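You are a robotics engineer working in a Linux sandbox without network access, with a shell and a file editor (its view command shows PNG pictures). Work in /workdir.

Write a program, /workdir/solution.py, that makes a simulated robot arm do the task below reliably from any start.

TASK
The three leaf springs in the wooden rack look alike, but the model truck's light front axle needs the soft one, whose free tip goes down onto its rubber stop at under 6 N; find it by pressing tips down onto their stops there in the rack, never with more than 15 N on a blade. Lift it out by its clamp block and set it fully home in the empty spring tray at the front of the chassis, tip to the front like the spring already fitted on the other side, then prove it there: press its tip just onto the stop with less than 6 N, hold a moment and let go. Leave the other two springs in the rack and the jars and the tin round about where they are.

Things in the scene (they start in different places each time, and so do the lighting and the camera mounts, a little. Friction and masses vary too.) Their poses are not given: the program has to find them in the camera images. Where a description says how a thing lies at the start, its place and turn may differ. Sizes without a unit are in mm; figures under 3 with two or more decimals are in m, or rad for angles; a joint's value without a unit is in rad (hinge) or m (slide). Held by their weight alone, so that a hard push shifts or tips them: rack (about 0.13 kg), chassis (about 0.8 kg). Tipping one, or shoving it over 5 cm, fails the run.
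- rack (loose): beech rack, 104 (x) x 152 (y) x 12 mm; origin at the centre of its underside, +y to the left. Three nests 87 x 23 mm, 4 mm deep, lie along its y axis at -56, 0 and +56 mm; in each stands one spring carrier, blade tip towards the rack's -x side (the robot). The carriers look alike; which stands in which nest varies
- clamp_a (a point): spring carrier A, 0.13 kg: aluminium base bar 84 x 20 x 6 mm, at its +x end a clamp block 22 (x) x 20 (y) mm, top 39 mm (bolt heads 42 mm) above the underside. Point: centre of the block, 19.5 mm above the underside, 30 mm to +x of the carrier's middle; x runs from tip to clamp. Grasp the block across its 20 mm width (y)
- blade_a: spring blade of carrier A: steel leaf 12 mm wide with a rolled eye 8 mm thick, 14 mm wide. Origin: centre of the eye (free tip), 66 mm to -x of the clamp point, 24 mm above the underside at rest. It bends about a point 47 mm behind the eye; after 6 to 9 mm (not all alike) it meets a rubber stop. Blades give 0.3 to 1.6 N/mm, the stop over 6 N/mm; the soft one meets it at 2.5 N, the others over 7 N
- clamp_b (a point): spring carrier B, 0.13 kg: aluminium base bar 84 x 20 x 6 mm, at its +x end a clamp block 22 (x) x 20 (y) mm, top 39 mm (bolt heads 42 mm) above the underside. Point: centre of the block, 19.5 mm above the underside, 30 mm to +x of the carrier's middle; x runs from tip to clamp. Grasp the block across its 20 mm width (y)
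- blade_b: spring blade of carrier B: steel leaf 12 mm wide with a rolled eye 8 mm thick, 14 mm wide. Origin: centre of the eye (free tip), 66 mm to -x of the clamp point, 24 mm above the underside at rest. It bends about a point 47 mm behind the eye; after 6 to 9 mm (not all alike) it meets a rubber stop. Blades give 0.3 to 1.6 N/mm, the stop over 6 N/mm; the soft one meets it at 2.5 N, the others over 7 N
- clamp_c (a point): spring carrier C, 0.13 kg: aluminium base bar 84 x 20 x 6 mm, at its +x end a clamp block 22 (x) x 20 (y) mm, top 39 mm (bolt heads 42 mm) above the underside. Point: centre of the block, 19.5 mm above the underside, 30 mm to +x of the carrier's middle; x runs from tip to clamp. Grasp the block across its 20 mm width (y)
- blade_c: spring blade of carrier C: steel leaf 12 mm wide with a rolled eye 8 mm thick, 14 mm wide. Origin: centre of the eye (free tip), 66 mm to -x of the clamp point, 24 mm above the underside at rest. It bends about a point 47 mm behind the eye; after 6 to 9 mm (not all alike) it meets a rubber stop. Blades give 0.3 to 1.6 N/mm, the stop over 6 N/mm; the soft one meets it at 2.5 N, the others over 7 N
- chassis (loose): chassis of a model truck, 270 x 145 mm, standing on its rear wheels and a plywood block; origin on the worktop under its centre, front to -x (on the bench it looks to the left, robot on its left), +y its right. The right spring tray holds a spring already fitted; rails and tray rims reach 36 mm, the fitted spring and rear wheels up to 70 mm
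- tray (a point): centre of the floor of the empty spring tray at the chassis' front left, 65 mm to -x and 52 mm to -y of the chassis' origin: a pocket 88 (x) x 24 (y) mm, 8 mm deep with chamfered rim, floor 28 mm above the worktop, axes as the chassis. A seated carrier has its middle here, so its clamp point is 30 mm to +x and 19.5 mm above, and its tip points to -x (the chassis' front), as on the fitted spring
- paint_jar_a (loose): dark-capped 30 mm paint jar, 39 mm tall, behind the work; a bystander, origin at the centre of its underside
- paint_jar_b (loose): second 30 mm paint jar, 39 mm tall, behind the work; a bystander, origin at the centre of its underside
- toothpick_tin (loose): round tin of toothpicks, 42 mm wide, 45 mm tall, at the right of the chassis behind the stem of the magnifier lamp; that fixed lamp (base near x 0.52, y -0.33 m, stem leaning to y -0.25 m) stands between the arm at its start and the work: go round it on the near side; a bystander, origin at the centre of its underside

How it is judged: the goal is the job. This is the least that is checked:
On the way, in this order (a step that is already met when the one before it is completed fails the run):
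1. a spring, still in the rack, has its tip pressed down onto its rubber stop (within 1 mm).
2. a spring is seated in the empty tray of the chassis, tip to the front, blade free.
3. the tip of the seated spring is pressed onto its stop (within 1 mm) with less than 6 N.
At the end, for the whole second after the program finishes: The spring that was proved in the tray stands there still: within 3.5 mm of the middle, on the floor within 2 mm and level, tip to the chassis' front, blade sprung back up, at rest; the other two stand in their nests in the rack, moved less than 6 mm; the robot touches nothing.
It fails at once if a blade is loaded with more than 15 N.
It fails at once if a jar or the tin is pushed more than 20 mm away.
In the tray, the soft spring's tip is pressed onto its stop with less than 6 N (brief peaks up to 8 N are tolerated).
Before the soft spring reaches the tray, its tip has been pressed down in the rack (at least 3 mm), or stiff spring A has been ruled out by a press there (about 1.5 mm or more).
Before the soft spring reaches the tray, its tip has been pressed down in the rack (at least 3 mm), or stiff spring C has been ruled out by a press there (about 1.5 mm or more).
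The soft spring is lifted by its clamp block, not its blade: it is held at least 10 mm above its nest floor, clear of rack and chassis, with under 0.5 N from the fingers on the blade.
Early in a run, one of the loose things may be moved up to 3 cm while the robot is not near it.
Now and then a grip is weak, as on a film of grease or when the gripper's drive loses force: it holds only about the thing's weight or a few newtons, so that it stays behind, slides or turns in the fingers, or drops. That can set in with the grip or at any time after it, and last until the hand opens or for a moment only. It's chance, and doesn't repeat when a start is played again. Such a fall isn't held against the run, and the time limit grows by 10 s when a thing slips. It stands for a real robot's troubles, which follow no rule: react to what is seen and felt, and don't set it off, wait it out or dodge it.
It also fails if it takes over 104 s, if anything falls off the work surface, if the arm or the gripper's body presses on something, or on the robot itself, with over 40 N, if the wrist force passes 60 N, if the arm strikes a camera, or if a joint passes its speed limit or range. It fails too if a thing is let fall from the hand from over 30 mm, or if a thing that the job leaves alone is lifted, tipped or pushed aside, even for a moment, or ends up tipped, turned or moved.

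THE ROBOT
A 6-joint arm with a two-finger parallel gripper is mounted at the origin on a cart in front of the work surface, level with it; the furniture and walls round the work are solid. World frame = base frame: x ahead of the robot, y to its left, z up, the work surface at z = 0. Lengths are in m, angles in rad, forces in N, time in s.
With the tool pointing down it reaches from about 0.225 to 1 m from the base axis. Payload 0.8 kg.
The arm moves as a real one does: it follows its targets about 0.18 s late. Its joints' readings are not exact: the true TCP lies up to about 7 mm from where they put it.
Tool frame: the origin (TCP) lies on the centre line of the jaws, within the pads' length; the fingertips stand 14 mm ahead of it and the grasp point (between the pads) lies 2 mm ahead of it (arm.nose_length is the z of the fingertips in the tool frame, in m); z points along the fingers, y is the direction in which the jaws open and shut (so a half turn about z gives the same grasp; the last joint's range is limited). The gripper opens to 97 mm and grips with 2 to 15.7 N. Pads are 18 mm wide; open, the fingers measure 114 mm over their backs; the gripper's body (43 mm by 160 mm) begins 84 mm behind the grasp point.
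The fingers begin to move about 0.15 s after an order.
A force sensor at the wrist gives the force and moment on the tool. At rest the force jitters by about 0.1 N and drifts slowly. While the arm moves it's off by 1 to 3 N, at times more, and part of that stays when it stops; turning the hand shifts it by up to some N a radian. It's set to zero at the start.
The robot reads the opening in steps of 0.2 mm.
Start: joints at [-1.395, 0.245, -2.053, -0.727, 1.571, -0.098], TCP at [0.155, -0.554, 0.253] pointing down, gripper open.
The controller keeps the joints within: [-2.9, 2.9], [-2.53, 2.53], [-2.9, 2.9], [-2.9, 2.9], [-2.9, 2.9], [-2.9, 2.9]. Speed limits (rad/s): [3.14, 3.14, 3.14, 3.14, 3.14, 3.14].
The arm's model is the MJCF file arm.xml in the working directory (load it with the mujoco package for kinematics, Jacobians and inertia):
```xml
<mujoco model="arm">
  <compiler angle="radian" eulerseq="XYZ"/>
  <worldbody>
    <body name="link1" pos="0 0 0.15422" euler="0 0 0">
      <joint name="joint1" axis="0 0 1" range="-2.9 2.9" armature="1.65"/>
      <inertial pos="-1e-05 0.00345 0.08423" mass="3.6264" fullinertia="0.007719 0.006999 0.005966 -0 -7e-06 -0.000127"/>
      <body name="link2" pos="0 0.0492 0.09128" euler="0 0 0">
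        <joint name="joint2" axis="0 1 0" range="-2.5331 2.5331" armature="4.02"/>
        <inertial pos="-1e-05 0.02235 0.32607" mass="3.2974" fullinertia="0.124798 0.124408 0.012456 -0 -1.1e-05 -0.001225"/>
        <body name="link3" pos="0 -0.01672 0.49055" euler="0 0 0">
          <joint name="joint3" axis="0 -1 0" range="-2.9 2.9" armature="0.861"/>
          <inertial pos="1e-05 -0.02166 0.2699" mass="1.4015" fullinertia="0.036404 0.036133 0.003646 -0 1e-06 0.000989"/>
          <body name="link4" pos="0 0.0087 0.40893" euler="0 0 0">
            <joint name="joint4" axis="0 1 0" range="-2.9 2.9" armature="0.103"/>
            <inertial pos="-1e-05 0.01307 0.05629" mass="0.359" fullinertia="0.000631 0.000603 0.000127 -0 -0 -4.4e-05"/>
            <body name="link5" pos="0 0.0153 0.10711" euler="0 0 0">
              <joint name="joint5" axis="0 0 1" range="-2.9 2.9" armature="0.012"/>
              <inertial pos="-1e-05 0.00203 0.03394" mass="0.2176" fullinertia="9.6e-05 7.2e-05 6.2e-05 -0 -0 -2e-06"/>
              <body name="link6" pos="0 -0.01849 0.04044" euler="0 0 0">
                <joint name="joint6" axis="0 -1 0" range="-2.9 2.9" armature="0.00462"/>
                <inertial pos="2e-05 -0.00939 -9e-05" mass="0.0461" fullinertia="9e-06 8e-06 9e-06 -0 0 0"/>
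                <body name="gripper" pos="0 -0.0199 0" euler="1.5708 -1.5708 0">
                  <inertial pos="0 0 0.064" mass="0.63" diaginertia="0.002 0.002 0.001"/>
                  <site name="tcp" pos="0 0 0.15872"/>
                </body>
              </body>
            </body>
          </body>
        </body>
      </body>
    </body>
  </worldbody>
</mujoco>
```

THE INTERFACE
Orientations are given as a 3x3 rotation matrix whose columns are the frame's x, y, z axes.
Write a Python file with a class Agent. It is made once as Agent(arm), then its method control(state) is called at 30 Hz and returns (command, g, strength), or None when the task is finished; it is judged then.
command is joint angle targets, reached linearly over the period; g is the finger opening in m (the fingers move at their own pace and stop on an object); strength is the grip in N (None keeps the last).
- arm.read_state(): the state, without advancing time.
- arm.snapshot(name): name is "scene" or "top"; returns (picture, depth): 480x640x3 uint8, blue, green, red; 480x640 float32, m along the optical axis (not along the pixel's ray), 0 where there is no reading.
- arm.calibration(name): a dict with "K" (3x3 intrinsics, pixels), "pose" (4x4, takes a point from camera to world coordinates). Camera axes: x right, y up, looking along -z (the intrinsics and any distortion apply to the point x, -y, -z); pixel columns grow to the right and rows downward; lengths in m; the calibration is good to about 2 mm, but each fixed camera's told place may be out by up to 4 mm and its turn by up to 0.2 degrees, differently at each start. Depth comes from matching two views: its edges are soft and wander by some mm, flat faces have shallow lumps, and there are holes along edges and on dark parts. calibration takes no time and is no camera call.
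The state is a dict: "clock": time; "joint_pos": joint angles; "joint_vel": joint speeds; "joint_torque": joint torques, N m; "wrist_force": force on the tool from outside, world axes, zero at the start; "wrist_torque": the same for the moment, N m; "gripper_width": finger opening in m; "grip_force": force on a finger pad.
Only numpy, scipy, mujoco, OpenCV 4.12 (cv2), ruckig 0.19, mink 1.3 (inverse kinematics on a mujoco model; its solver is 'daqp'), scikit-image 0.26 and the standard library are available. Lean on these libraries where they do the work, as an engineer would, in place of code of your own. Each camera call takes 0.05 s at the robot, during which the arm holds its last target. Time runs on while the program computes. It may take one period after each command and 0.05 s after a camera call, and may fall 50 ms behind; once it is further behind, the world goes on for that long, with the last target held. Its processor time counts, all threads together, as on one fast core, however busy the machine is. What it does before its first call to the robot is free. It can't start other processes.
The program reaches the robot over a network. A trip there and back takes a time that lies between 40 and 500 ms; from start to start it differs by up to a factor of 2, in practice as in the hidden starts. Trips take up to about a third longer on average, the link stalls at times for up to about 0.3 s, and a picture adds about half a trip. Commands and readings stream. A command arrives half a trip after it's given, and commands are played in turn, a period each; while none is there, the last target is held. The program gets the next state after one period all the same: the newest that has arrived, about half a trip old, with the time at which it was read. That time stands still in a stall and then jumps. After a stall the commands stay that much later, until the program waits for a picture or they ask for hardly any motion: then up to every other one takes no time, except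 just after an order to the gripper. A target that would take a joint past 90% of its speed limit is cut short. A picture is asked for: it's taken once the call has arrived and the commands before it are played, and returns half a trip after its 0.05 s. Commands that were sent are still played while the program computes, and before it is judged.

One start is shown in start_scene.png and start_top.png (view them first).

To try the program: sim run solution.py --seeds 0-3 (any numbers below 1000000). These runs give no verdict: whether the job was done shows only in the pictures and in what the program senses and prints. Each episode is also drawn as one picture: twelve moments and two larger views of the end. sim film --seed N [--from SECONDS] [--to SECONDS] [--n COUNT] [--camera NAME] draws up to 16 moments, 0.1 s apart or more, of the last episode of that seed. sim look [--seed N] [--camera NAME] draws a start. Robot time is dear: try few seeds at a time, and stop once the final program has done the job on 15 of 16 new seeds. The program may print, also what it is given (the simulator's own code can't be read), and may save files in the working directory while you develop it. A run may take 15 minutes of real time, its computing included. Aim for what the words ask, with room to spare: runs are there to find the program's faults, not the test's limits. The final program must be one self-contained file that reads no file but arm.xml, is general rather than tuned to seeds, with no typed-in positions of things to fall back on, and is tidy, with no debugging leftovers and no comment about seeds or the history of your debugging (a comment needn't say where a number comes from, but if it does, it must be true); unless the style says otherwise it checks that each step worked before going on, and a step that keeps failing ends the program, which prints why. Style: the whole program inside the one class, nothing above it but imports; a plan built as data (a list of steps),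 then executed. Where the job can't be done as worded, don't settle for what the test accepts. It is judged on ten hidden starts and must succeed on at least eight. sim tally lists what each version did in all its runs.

View /workdir/start_scene.png

View /workdir/start_top.png

```bash
cd /workdir; ls -la; sim --help; sim run --help; sim film --help; sim look --help; nproc; python -V; pip list 2>/dev/null
```

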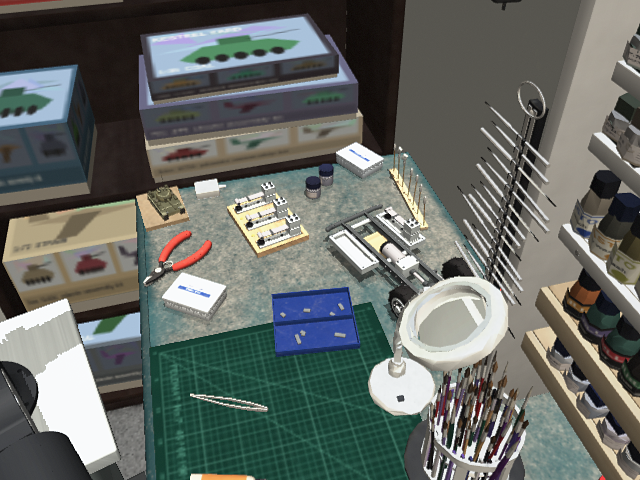

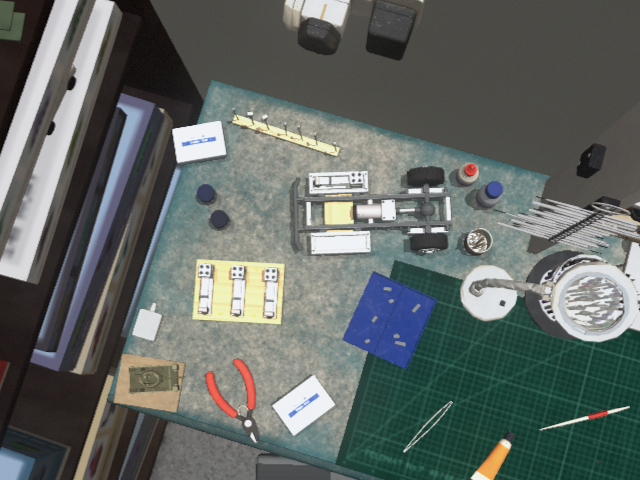

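```text
total 980
drwxr-xr-x  3 agent agent   4096 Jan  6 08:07 .
drwxr-xr-x 23 root  root    4096 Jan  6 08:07 ..
-rw-r--r--  1 agent agent   2066 Jan  1  1970 arm.xml
drwxr-xr-x  2 agent agent   4096 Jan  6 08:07 pics
-rw-r--r--  1 agent agent 500756 Jan  1  1970 start_scene.png
-rw-r--r--  1 agent agent 479511 Jan  1  1970 start_top.png
usage: sim [-h] {run,look,film,tally} ...

positional arguments:
  {run,look,film,tally}

options:
  -h, --help            show this help message and exit
usage: sim run [-h] [--seeds SEEDS] [--film] program

positional arguments:
  program

options:
  -h, --help     show this help message and exit
  --seeds SEEDS
  --film
usage: sim film [-h] [--seed SEED] [--from START] [--to STOP] [--n N]
                [--camera CAMERA]

options:
  -h, --help       show this help message and exit
  --seed SEED
  --from START
  --to STOP
  --n N
  --camera CAMERA
usage: sim look [-h] [--seed SEED] [--camera CAMERA]

options:
  -h, --help       show this help message and exit
  --seed SEED
  --camera CAMERA
4
Python 3.13.15
```

```bash
cd /workdir; mkdir -p data; cat > cap.py <<'E'
import numpy as np, pickle, time, os
class Agent:
    def __init__(s, arm):
        s.arm=arm; s.n=0
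        d={}
        st=arm.read_state(); print(st, arm.nose_length, [a for a in dir(arm) if not a.startswith('_')])
        for c in ('top','scene'):
            d[c]=[]
            for i in range(3):
                d[c].append(arm.snapshot(c)); print(arm.read_state()['clock'])
            d[c+'_cal']=arm.calibration(c)
        print(d['top_cal'],d['scene_cal'])
        pickle.dump(d,open('data/cap_%d.pkl'%(time.time()*1000),'wb'))
    def control(s,st):
        s.n+=1
        if s.n>5: return None
        print(st['clock'])
        return st['joint_pos'],0.09,None
E
sim run cap.py --seeds 0-5; ls data pics
```

```text
seed 0: ran (2.73 s)
  peaks (forces smoothed over 0.04 s; joint_speed as a share of its limit): {'wrist_N': 0.01, 'joint_speed': 0.0}
  printed:
    {'clock': 0.0, 'joint_pos': array([-1.39542066,  0.24578733, -2.05316333, -0.72614584,  1.57079685,
           -0.09845368]), 'joint_vel': array([ 3.61217037e-04, -3.08503167e-04, -7.05011350e-04, -2.00020270e-03,
           -8.67748667e-04,  9.58197374e-05]), 'joint_torque': array([ 1.54257239e-02, -1.85223122e+01,  1.01025889e+01, -1.51624434e+00,
           -1.07158348e-03,  7.47983539e-03]), 'wrist_force': array([0., 0., 0.]), 'wrist_torque': array([-3.26394619e-05, -4.59247656e-04,  2.77803683e-04]), 'grip_force': 0.0, 'gripper_width': 0.096489} 0.014 ['IKError', 'calibration', 'nose_length', 'read_state', 'snapshot']
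    0.1417
    0.3667
    0.5667
    0.775
    0.95
    1.1333
    {'K': array([[799.64628818,   0.        , 323.13812493],
           [  0.        , 799.64628818, 256.67300886],
           [  0.        ,   0.        ,   1.        ]]), 'pose': array([[ 0.00408764,  0.99485763, -0.10120069,  0.45055897],
           [-0.99998976,  0.00426292,  0.00151576,  0.01032536],
           [ 0.00193937,  0.10119345,  0.99486488,  1.3598919 ],
           [ 0.        ,  0.        ,  0.        ,  1.        ]])} {'K': array([[591.10114542,   0.        , 320.60834404],
           [  0.        , 591.10114542, 233.32120969],
           [  0.        ,   0.        ,   1.        ]]), 'pose': array([[ 0.87223729,  0.3375444 , -0.35392921,  0.20509679],
           [-0.48849755,  0.56586555, -0.66420353, -0.68197172],
           [-0.02392184,  0.75223664,  0.65845864,  0.70695958],
           [ 0.        ,  0.        ,  0.        ,  1.        ]])}
    1.1333
    1.175
    1.2167
    1.2333
    1.2833
seed 1: ran (3.11 s)
  peaks (forces smoothed over 0.04 s; joint_speed as a share of its limit): {'wrist_N': 0.01, 'joint_speed': 0.0}
  printed:
    {'clock': 0.0, 'joint_pos': array([-1.3953956 ,  0.24581029, -2.05319827, -0.72617078,  1.57080393,
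           -0.0983874 ]), 'joint_vel': array([-0.00022503,  0.00010476, -0.00057998, -0.00168266,  0.00076359,
            0.00083553]), 'joint_torque': array([ 1.94815852e-02, -1.85468380e+01,  1.01118458e+01, -1.51346677e+00,
            1.95961829e-02,  1.74155863e-02]), 'wrist_force': array([0., 0., 0.]), 'wrist_torque': array([0.00532294, 0.00354842, 0.00200574]), 'grip_force': 0.0, 'gripper_width': 0.096489} 0.014 ['IKError', 'calibration', 'nose_length', 'read_state', 'snapshot']
    0.175
    0.45
    0.725
    0.9833
    1.2417
    1.4667
    {'K': array([[799.64628818,   0.        , 323.13812493],
           [  0.        , 799.64628818, 256.67300886],
           [  0.        ,   0.        ,   1.        ]]), 'pose': array([[-1.93399801e-02,  9.96882394e-01, -7.64948270e-02,
             4.52808755e-01],
           [-9.99792388e-01, -1.87920331e-02,  7.87658449e-03,
            -1.12020331e-03],
           [ 6.41453508e-03,  7.66312788e-02,  9.97038866e-01,
             1.35699614e+00],
           [ 0.00000000e+00,  0.00000000e+00,  0.00000000e+00,
             1.00000000e+00]])} {'K': array([[591.10114542,   0.        , 320.60834404],
           [  0.        , 591.10114542, 233.32120969],
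           [  0.        ,   0.        ,   1.        ]]), 'pose': array([[ 0.87148638,  0.32264485, -0.36933968,  0.22040267],
           [-0.4904158 ,  0.57033445, -0.65894686, -0.66417108],
           [-0.00195866,  0.75539322,  0.65526883,  0.71154414],
           [ 0.        ,  0.        ,  0.        ,  1.        ]])}
    1.4667
    1.5333
    1.5667
    1.6083
    1.6417
seed 2: ran (2.78 s)
  peaks (forces smoothed over 0.04 s; joint_speed as a share of its limit): {'wrist_N': 0.01, 'joint_speed': 0.0}
  printed:
    {'clock': 0.0, 'joint_pos': array([-1.39536188,  0.24581115, -2.05318216, -0.72614818,  1.57077667,
           -0.0983673 ]), 'joint_vel': array([-0.00033075, -0.00042454,  0.00068306, -0.0013415 ,  0.00035281,
           -0.00052754]), 'joint_torque': array([ 1.54929135e-02, -1.85633245e+01,  1.01018580e+01, -1.51661720e+00,
            6.25517404e-04, -1.34740313e-02]), 'wrist_force': array([0., 0., 0.]), 'wrist_torque': array([-8.17131909e-05,  7.73307103e-04,  5.83145823e-04]), 'grip_force': 0.0, 'gripper_width': 0.096489} 0.014 ['IKError', 'calibration', 'nose_length', 'read_state', 'snapshot']
    0.2333
    0.4083
    0.625
    0.8167
    1.0083
    1.2167
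    {'K': array([[799.64628818,   0.        , 323.13812493],
           [  0.        , 799.64628818, 256.67300886],
           [  0.        ,   0.        ,   1.        ]]), 'pose': array([[-0.02902123,  0.9948562 , -0.09705111,  0.43732739],
           [-0.99956529, -0.0293885 , -0.00235666, -0.00768831],
           [-0.00519672,  0.09694052,  0.99527661,  1.38363061],
           [ 0.        ,  0.        ,  0.        ,  1.        ]])} {'K': array([[591.10114542,   0.        , 320.60834404],
           [  0.        , 591.10114542, 233.32120969],
           [  0.        ,   0.        ,   1.        ]]), 'pose': array([[ 0.87712747,  0.31592464, -0.36171676,  0.20107273],
           [-0.48023815,  0.5837573 , -0.65467453, -0.68388315],
           [ 0.00432699,  0.7479432 ,  0.66374863,  0.71753468],
           [ 0.        ,  0.        ,  0.        ,  1.        ]])}
    1.2167
    1.2417
    1.275
    1.3167
    1.35
seed 3: ran (2.66 s)
  peaks (forces smoothed over 0.04 s; joint_speed as a share of its limit): {'wrist_N': 0.01, 'joint_speed': 0.0}
  printed:
    {'clock': 0.0, 'joint_pos': array([-1.39538618,  0.24580664, -2.05320718, -0.72615103,  1.57083765,
           -0.0984006 ]), 'joint_vel': array([-0.00047036,  0.00037889,  0.00023673, -0.00117274, -0.00032835,
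           -0.00032846]), 'joint_torque': array([-1.61060566e-04, -1.85910234e+01,  1.00976444e+01, -1.49563402e+00,
            9.45136729e-03, -2.68361594e-03]), 'wrist_force': array([0., 0., 0.]), 'wrist_torque': array([-0.00419046,  0.00065634,  0.00319449]), 'grip_force': 0.0, 'gripper_width': 0.096489} 0.014 ['IKError', 'calibration', 'nose_length', 'read_state', 'snapshot']
    0.1417
    0.3167
    0.5
    0.6917
    0.8917
    1.0833
    {'K': array([[799.64628818,   0.        , 323.13812493],
           [  0.        , 799.64628818, 256.67300886],
           [  0.        ,   0.        ,   1.        ]]), 'pose': array([[-0.01255956,  0.99637197, -0.08417334,  0.45281042],
           [-0.99990979, -0.0129157 , -0.00368769, -0.00823894],
           [-0.00476147,  0.08411943,  0.9964443 ,  1.37896944],
           [ 0.        ,  0.        ,  0.        ,  1.        ]])} {'K': array([[591.10114542,   0.        , 320.60834404],
           [  0.        , 591.10114542, 233.32120969],
           [  0.        ,   0.        ,   1.        ]]), 'pose': array([[ 0.89215706,  0.28172717, -0.35310845,  0.20997494],
           [-0.45126846,  0.59099589, -0.66864089, -0.6726587 ],
           [ 0.02031134,  0.7558794 ,  0.65439574,  0.7216539 ],
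           [ 0.        ,  0.        ,  0.        ,  1.        ]])}
    1.0833
    1.1167
    1.1583
    1.1917
    1.225
seed 4: ran (2.89 s)
  peaks (forces smoothed over 0.04 s; joint_speed as a share of its limit): {'wrist_N': 0.01, 'joint_speed': 0.0}
  printed:
    {'clock': 0.0, 'joint_pos': array([-1.3953897 ,  0.24581135, -2.05318923, -0.72613094,  1.57080915,
           -0.09840231]), 'joint_vel': array([-1.55366785e-04,  1.56065448e-04, -9.71760206e-05, -2.02578575e-03,
           -5.52154257e-04,  2.97478648e-04]), 'joint_torque': array([ 1.22311397e-02, -1.85778362e+01,  1.00975607e+01, -1.50920021e+00,
           -1.61010086e-02, -1.02362901e-02]), 'wrist_force': array([0., 0., 0.]), 'wrist_torque': array([ 0.00074335, -0.00139032,  0.00650602]), 'grip_force': 0.0, 'gripper_width': 0.096489} 0.014 ['IKError', 'calibration', 'nose_length', 'read_state', 'snapshot']
    0.175
    0.375
    0.6083
    0.8333
    1.0583
    1.275
    {'K': array([[799.64628818,   0.        , 323.13812493],
           [  0.        , 799.64628818, 256.67300886],
           [  0.        ,   0.        ,   1.        ]]), 'pose': array([[-0.03152913,  0.99416558, -0.10315385,  0.45458869],
           [-0.99948682, -0.03077613,  0.00888367, -0.0026231 ],
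           [ 0.00565716,  0.10338101,  0.99462574,  1.35446801],
           [ 0.        ,  0.        ,  0.        ,  1.        ]])} {'K': array([[591.10114542,   0.        , 320.60834404],
           [  0.        , 591.10114542, 233.32120969],
           [  0.        ,   0.        ,   1.        ]]), 'pose': array([[ 0.87375845,  0.32849721, -0.35865827,  0.21667681],
           [-0.48634911,  0.59510436, -0.63977757, -0.66124285],
           [ 0.00327395,  0.73344419,  0.67974179,  0.73140961],
           [ 0.        ,  0.        ,  0.        ,  1.        ]])}
    1.275
    1.275
    1.3417
    1.3833
    1.4083
seed 5: ran (2.88 s)
  peaks (forces smoothed over 0.04 s; joint_speed as a share of its limit): {'wrist_N': 0.01, 'joint_speed': 0.0}
  printed:
    {'clock': 0.0, 'joint_pos': array([-1.39538429,  0.24578478, -2.05319575, -0.72618923,  1.57081391,
           -0.0984338 ]), 'joint_vel': array([ 1.67648784e-04,  8.50023529e-04, -2.69348231e-04, -2.40402781e-03,
            1.00409141e-04,  8.24904324e-05]), 'joint_torque': array([ 1.40811579e-02, -1.86121153e+01,  1.00788273e+01, -1.50057973e+00,
           -2.11208573e-02,  8.70604916e-03]), 'wrist_force': array([0., 0., 0.]), 'wrist_torque': array([-0.00626133, -0.00220218, -0.00053418]), 'grip_force': 0.0, 'gripper_width': 0.096489} 0.014 ['IKError', 'calibration', 'nose_length', 'read_state', 'snapshot']
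    0.1167
    0.5
    0.7
    0.9
    1.1
    1.2917
    {'K': array([[799.64628818,   0.        , 323.13812493],
           [  0.        , 799.64628818, 256.67300886],
           [  0.        ,   0.        ,   1.        ]]), 'pose': array([[-0.01846907,  0.99391233, -0.10861478,  0.42837948],
           [-0.99982773, -0.01815924,  0.00384114, -0.0020762 ],
           [ 0.00184539,  0.10866701,  0.99407649,  1.38388858],
           [ 0.        ,  0.        ,  0.        ,  1.        ]])} {'K': array([[591.10114542,   0.        , 320.60834404],
           [  0.        , 591.10114542, 233.32120969],
           [  0.        ,   0.        ,   1.        ]]), 'pose': array([[ 0.86041025,  0.33432877, -0.38460171,  0.21104515],
           [-0.50948756,  0.54835876, -0.66311771, -0.6555762 ],
           [-0.01079961,  0.76650306,  0.64214984,  0.70905863],
           [ 0.        ,  0.        ,  0.        ,  1.        ]])}
    1.2917
    1.325
    1.3583
    1.3917
    1.4167
seed 0 drawn, picture: /workdir/pics/film_6_0.png
seed 1 drawn, picture: /workdir/pics/film_6_1.png
seed 2 drawn, picture: /workdir/pics/film_6_2.png
seed 3 drawn, picture: /workdir/pics/film_6_3.png
seed 4 drawn, picture: /workdir/pics/film_6_4.png
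seed 5 drawn, picture: /workdir/pics/film_6_5.png
6 run
data:
cap_1799222885526.pkl
cap_1799222885983.pkl
cap_1799222886179.pkl
cap_1799222889849.pkl
cap_1799222894629.pkl
cap_1799222894968.pkl

pics:
film_6_0.png
film_6_1.png
film_6_2.png
film_6_3.png
film_6_4.png
film_6_5.png
```

```bash
cd /workdir; cat > v1.py <<'E'
import pickle,glob,numpy as np,cv2
fs=sorted(glob.glob('data/cap_*.pkl'))
def cloud(dep,cal):
    K=cal['K'];T=cal['pose'];v,u=np.mgrid[:480,:640]
    p=np.stack([(u-K[0,2])/K[0,0]*dep,-(v-K[1,2])/K[1,1]*dep,-dep],-1)
    return p@T[:3,:3].T+T[:3,3]
ims=[];zs=[]
for f in fs:
    d=pickle.load(open(f,'rb'))
    im,dep=d['top'][0];P=cloud(dep,d['top_cal'])
    z=cv2.applyColorMap(np.clip((P[...,2]+.01)/.08*255,0,255).astype(np.uint8),cv2.COLORMAP_TURBO);z[dep==0]=0
    ims.append(im);zs.append(z)
cv2.imwrite('pics/a.png',np.vstack([np.hstack(ims[:3]),np.hstack(ims[3:])]))
c=lambda a:cv2.resize(a[140:350,170:480],None,fx=4,fy=4,interpolation=cv2.INTER_CUBIC)
cv2.imwrite('pics/b.png',np.vstack([c(ims[0]),c(zs[0])]))
d=pickle.load(open(fs[0],'rb'))
im,dep=d['scene'][0];P=cloud(dep,d['scene_cal'])
z=cv2.applyColorMap(np.clip((P[...,2]+.01)/.08*255,0,255).astype(np.uint8),cv2.COLORMAP_TURBO);z[dep==0]=0
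c=lambda a:cv2.resize(a[150:330,200:480],None,fx=4.5,fy=4.5,interpolation=cv2.INTER_CUBIC)
cv2.imwrite('pics/c.png',np.vstack([c(im),c(z)]))
a=d['top'];print(np.std(a[0][0].astype(float)-a[1][0]),np.median(np.abs(a[0][1]-a[1][1])))
E
python v1.py
```

View /workdir/pics/a.png

View /workdir/pics/b.png

View /workdir/pics/c.png

View /workdir/pics/film_6_0.png

```text
1.561697681367368 0.0037336946
```

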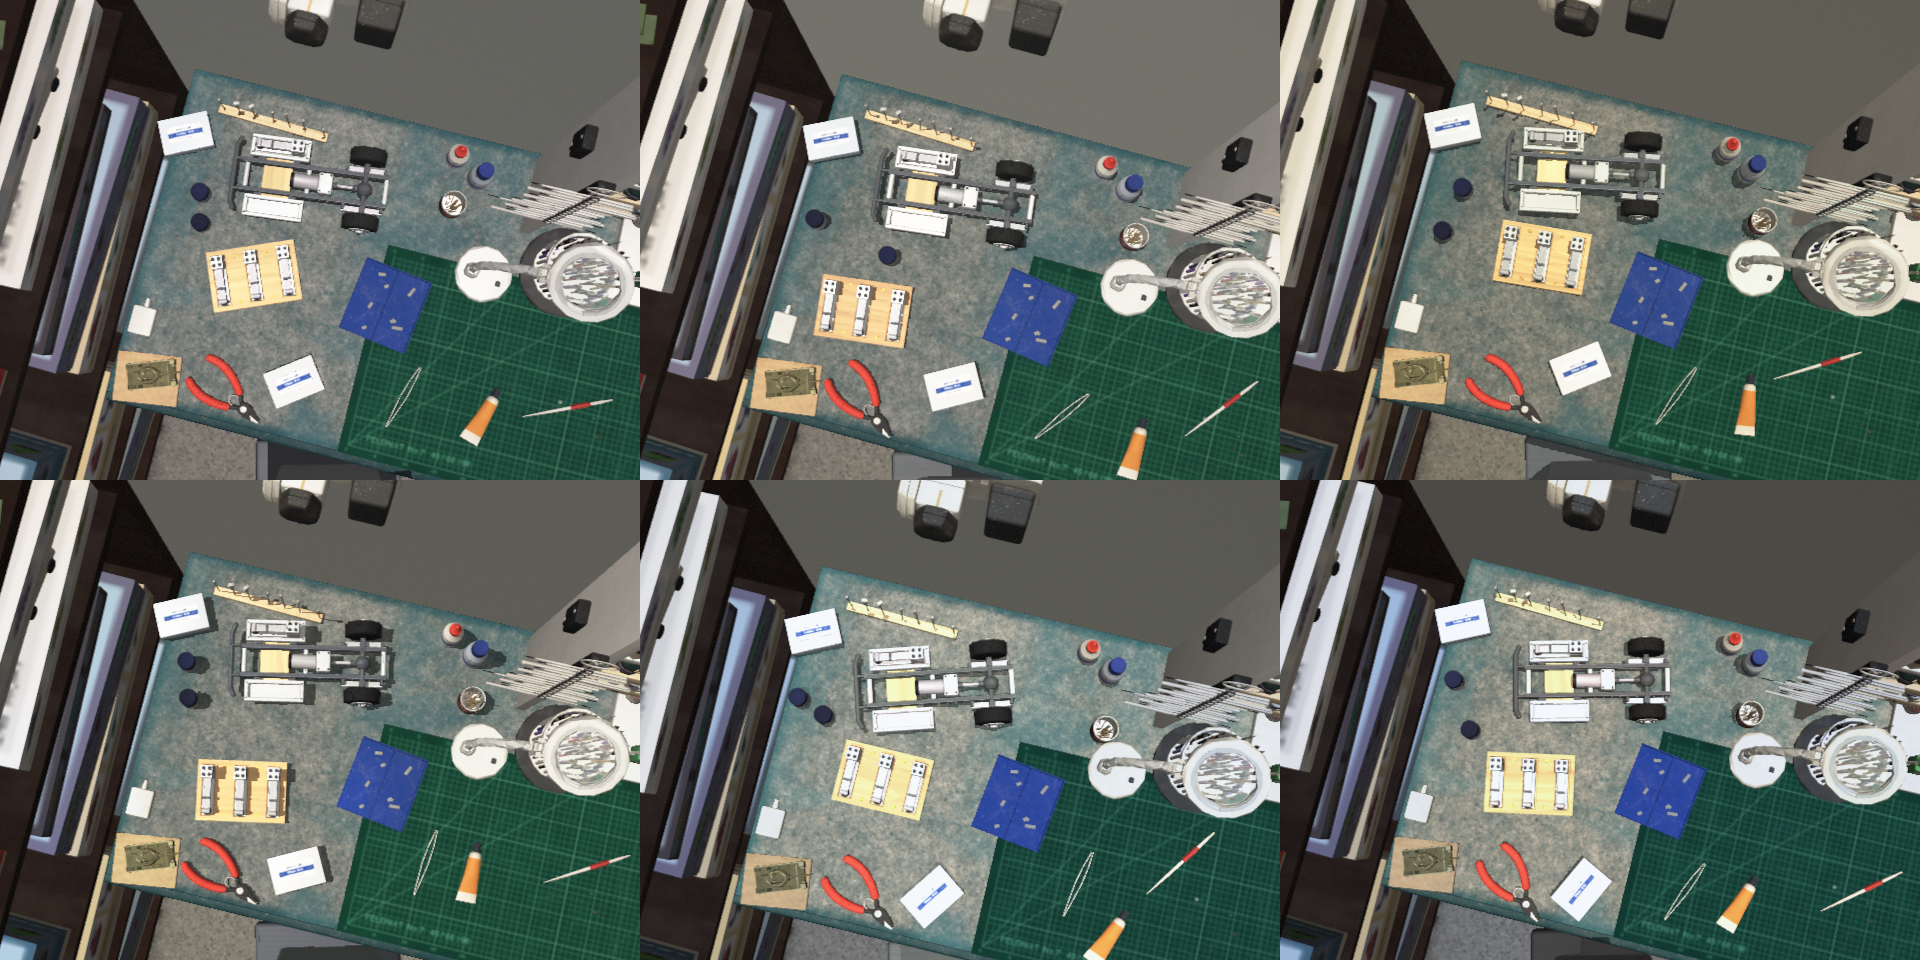

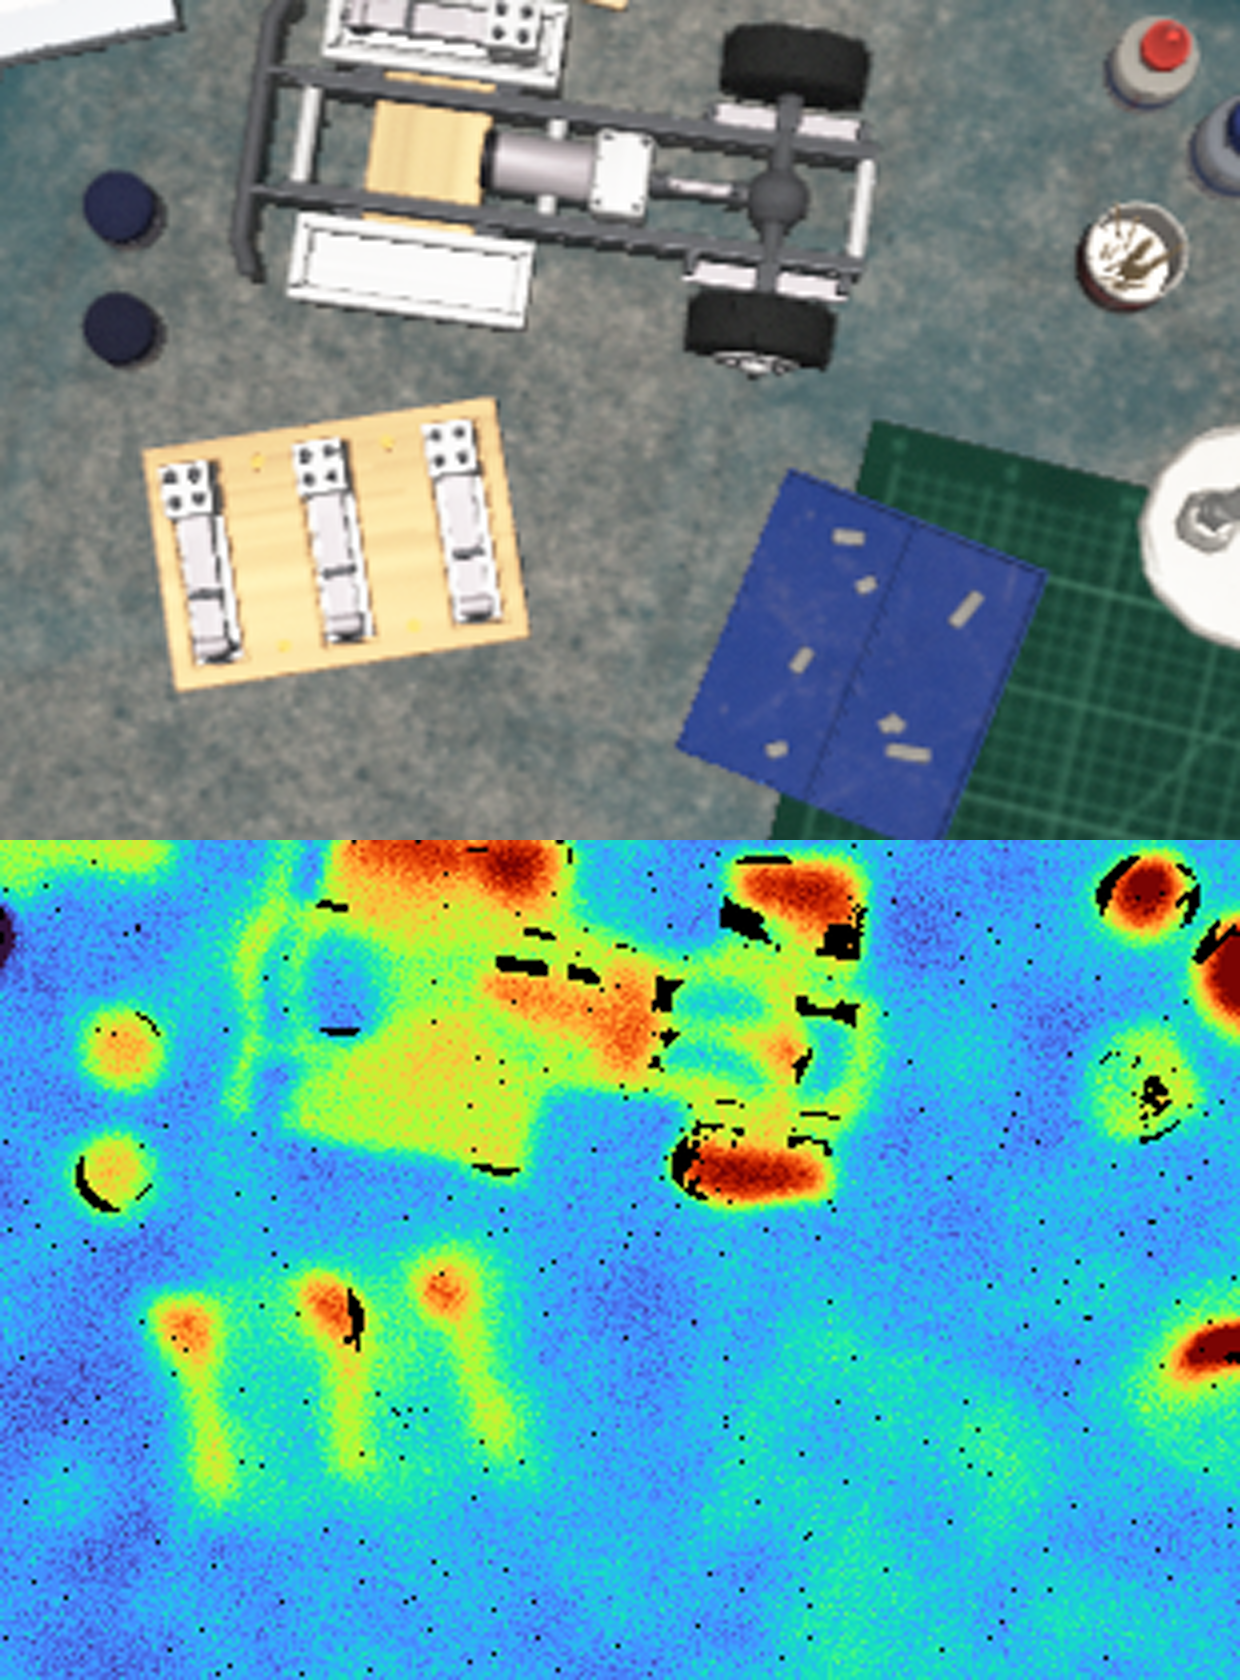

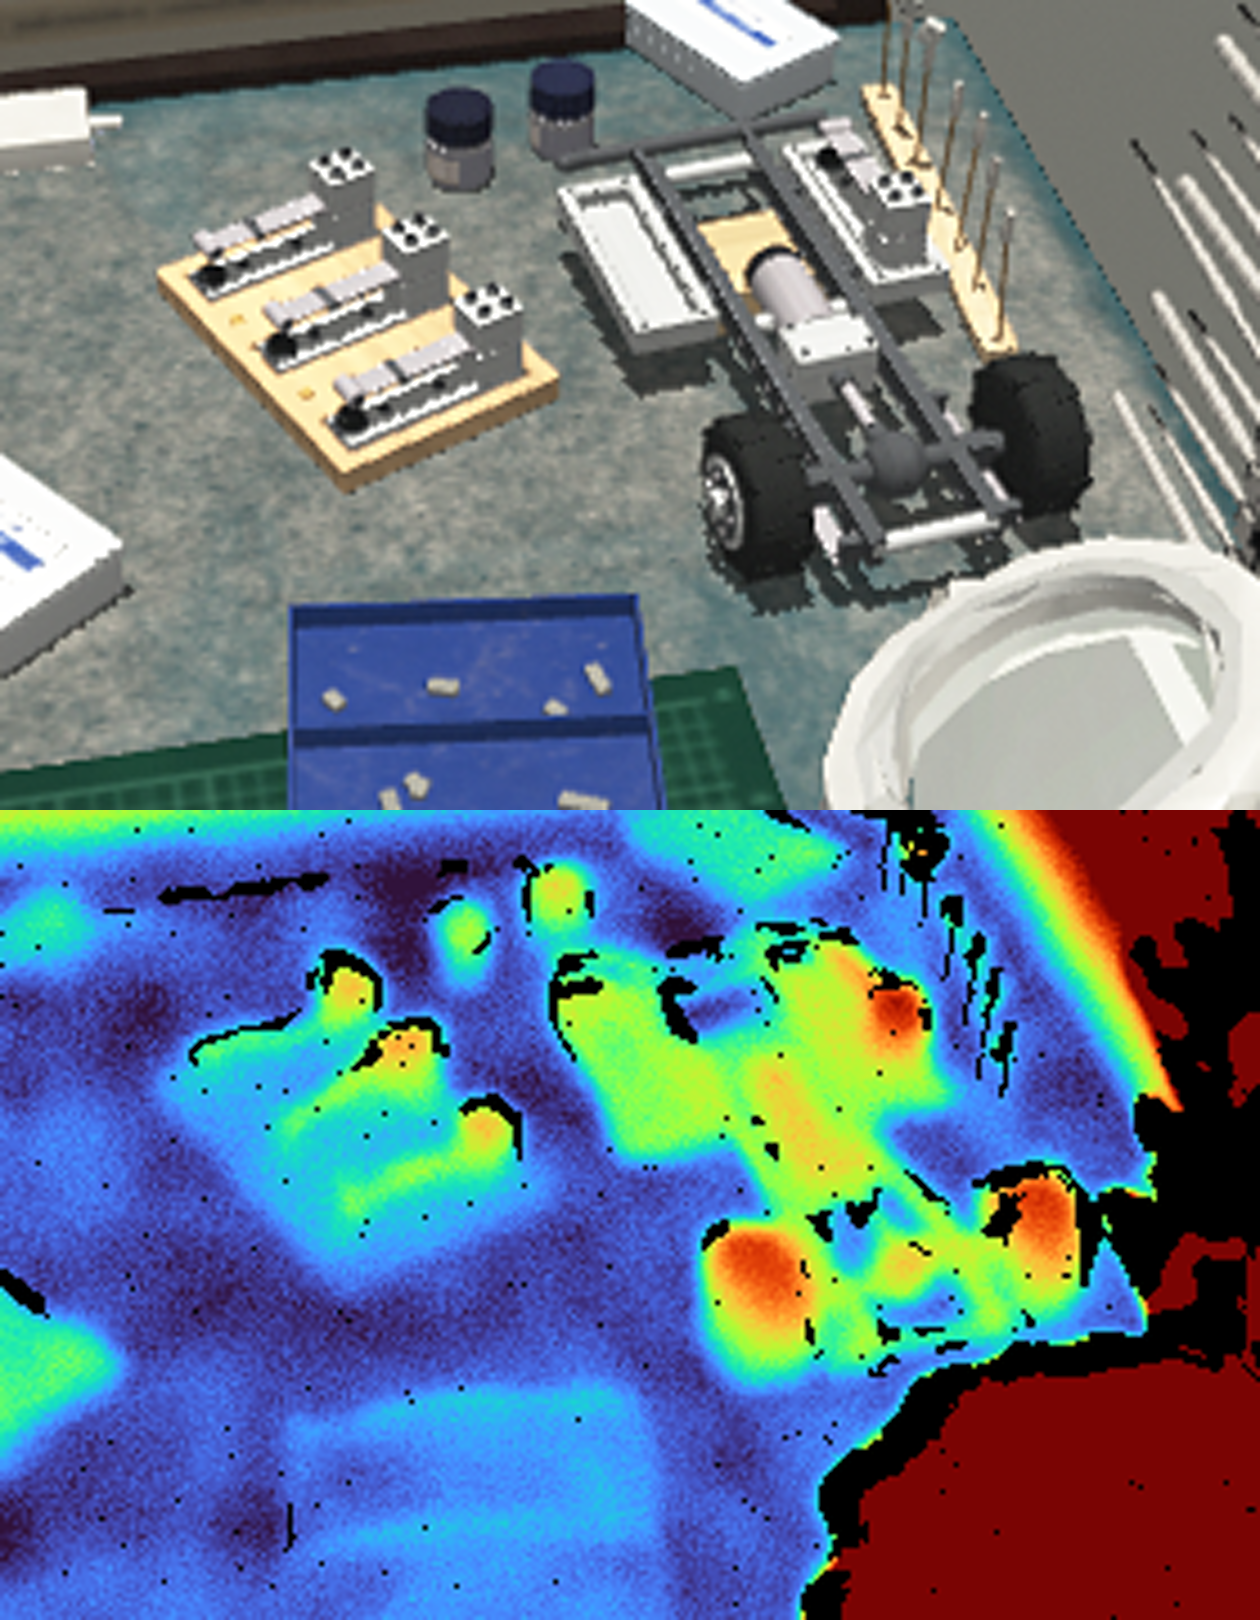

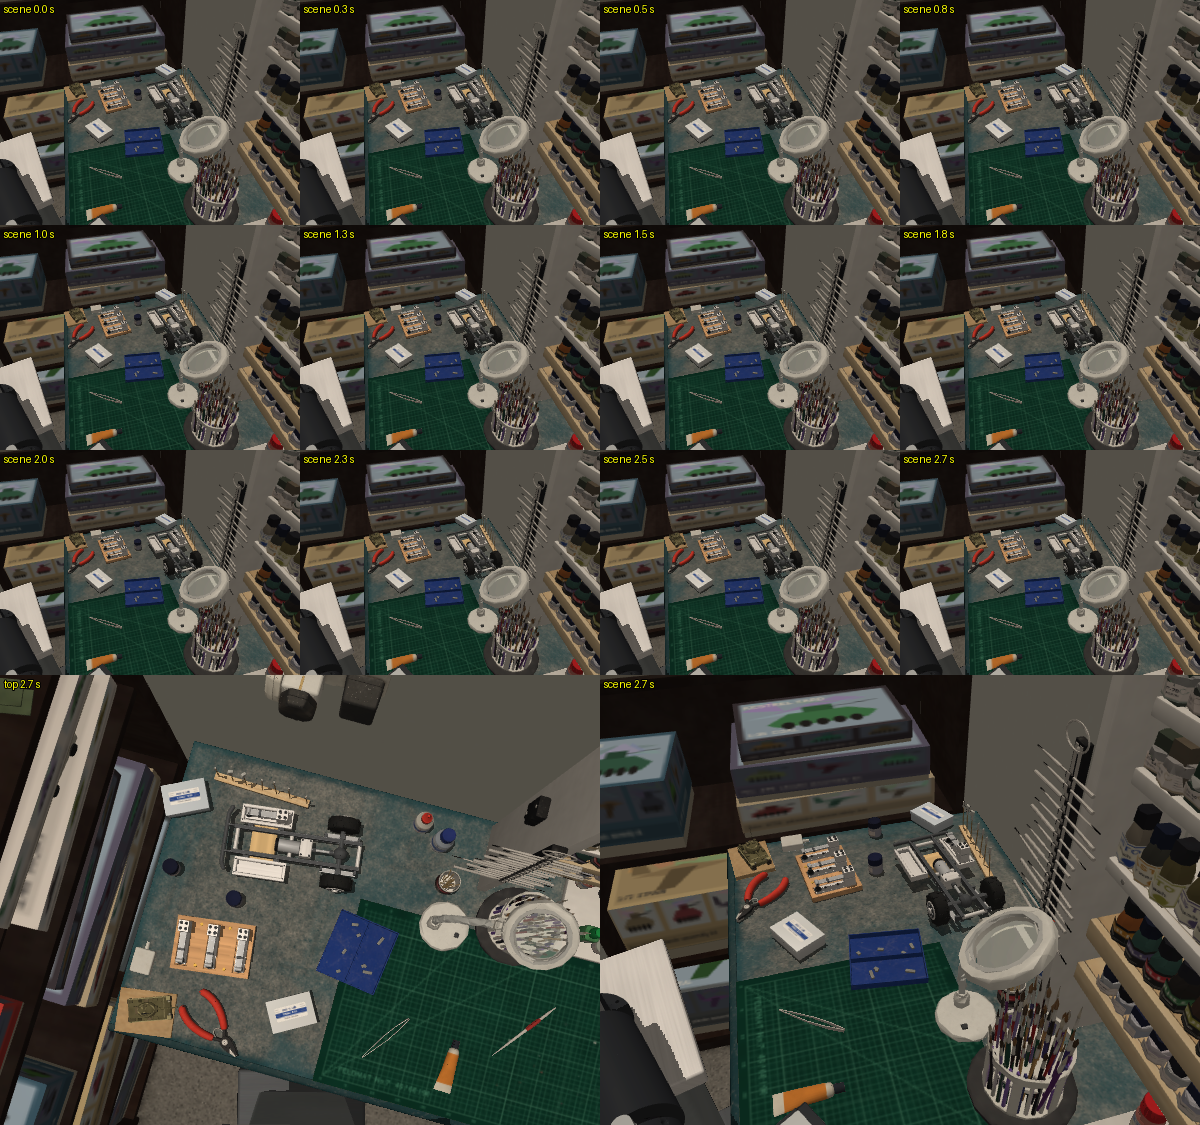

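```bash
cd /workdir; cat > v2.py <<'E'
import pickle,glob,numpy as np,cv2
fs=sorted(glob.glob('data/cap_*.pkl'))
def cloud(dep,cal):
    K=cal['K'];T=cal['pose'];v,u=np.mgrid[:480,:640]
    p=np.stack([(u-K[0,2])/K[0,0]*dep,-(v-K[1,2])/K[1,1]*dep,-dep],-1)
    return p@T[:3,:3].T+T[:3,3]
H=np.full((400,300),-1.)
for f in fs[:3]:
  d=pickle.load(open(f,'rb'))
  for c in('top','scene'):
    dep=d[c][0][1];P=cloud(dep,d[c+'_cal'])
    g=cv2.dilate(dep,np.ones((3,3)))-cv2.erode(dep,np.ones((3,3)))
    P=P[(dep>0)&(g<.025)]
    i=((0.8-P[:,1])/.004).astype(int);j=((P[:,0]+.1)/.004).astype(int)
    k=(i>=0)&(i<400)&(j>=0)&(j<300)
    np.maximum.at(H,(i[k],j[k]),P[k,2])
z=cv2.applyColorMap(np.clip(H/.6*255,0,255).astype(np.uint8),cv2.COLORMAP_TURBO);z[H<-.05]=0
z=cv2.resize(z,None,fx=3,fy=3,interpolation=0)
for x in np.arange(0,1.1,.1):
    u=int((x+.1)/.004*3);cv2.line(z,(u,0),(u,1200),(128,128,128));cv2.putText(z,'%.1f'%x,(u,12),0,.5,(255,255,255))
for y in np.arange(-.7,.8,.1):
    u=int((.8-y)/.004*3);cv2.line(z,(0,u),(900,u),(128,128,128));cv2.putText(z,'%.1f'%y,(0,u),0,.5,(255,255,255))
cv2.imwrite('pics/a.png',z)
E
python v2.py; sim look --seed 0 --camera xx; sim look --seed 0
```

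View /workdir/pics/a.png

```text
picture: /workdir/pics/look_2.png
refused: cameras: scene, top
```

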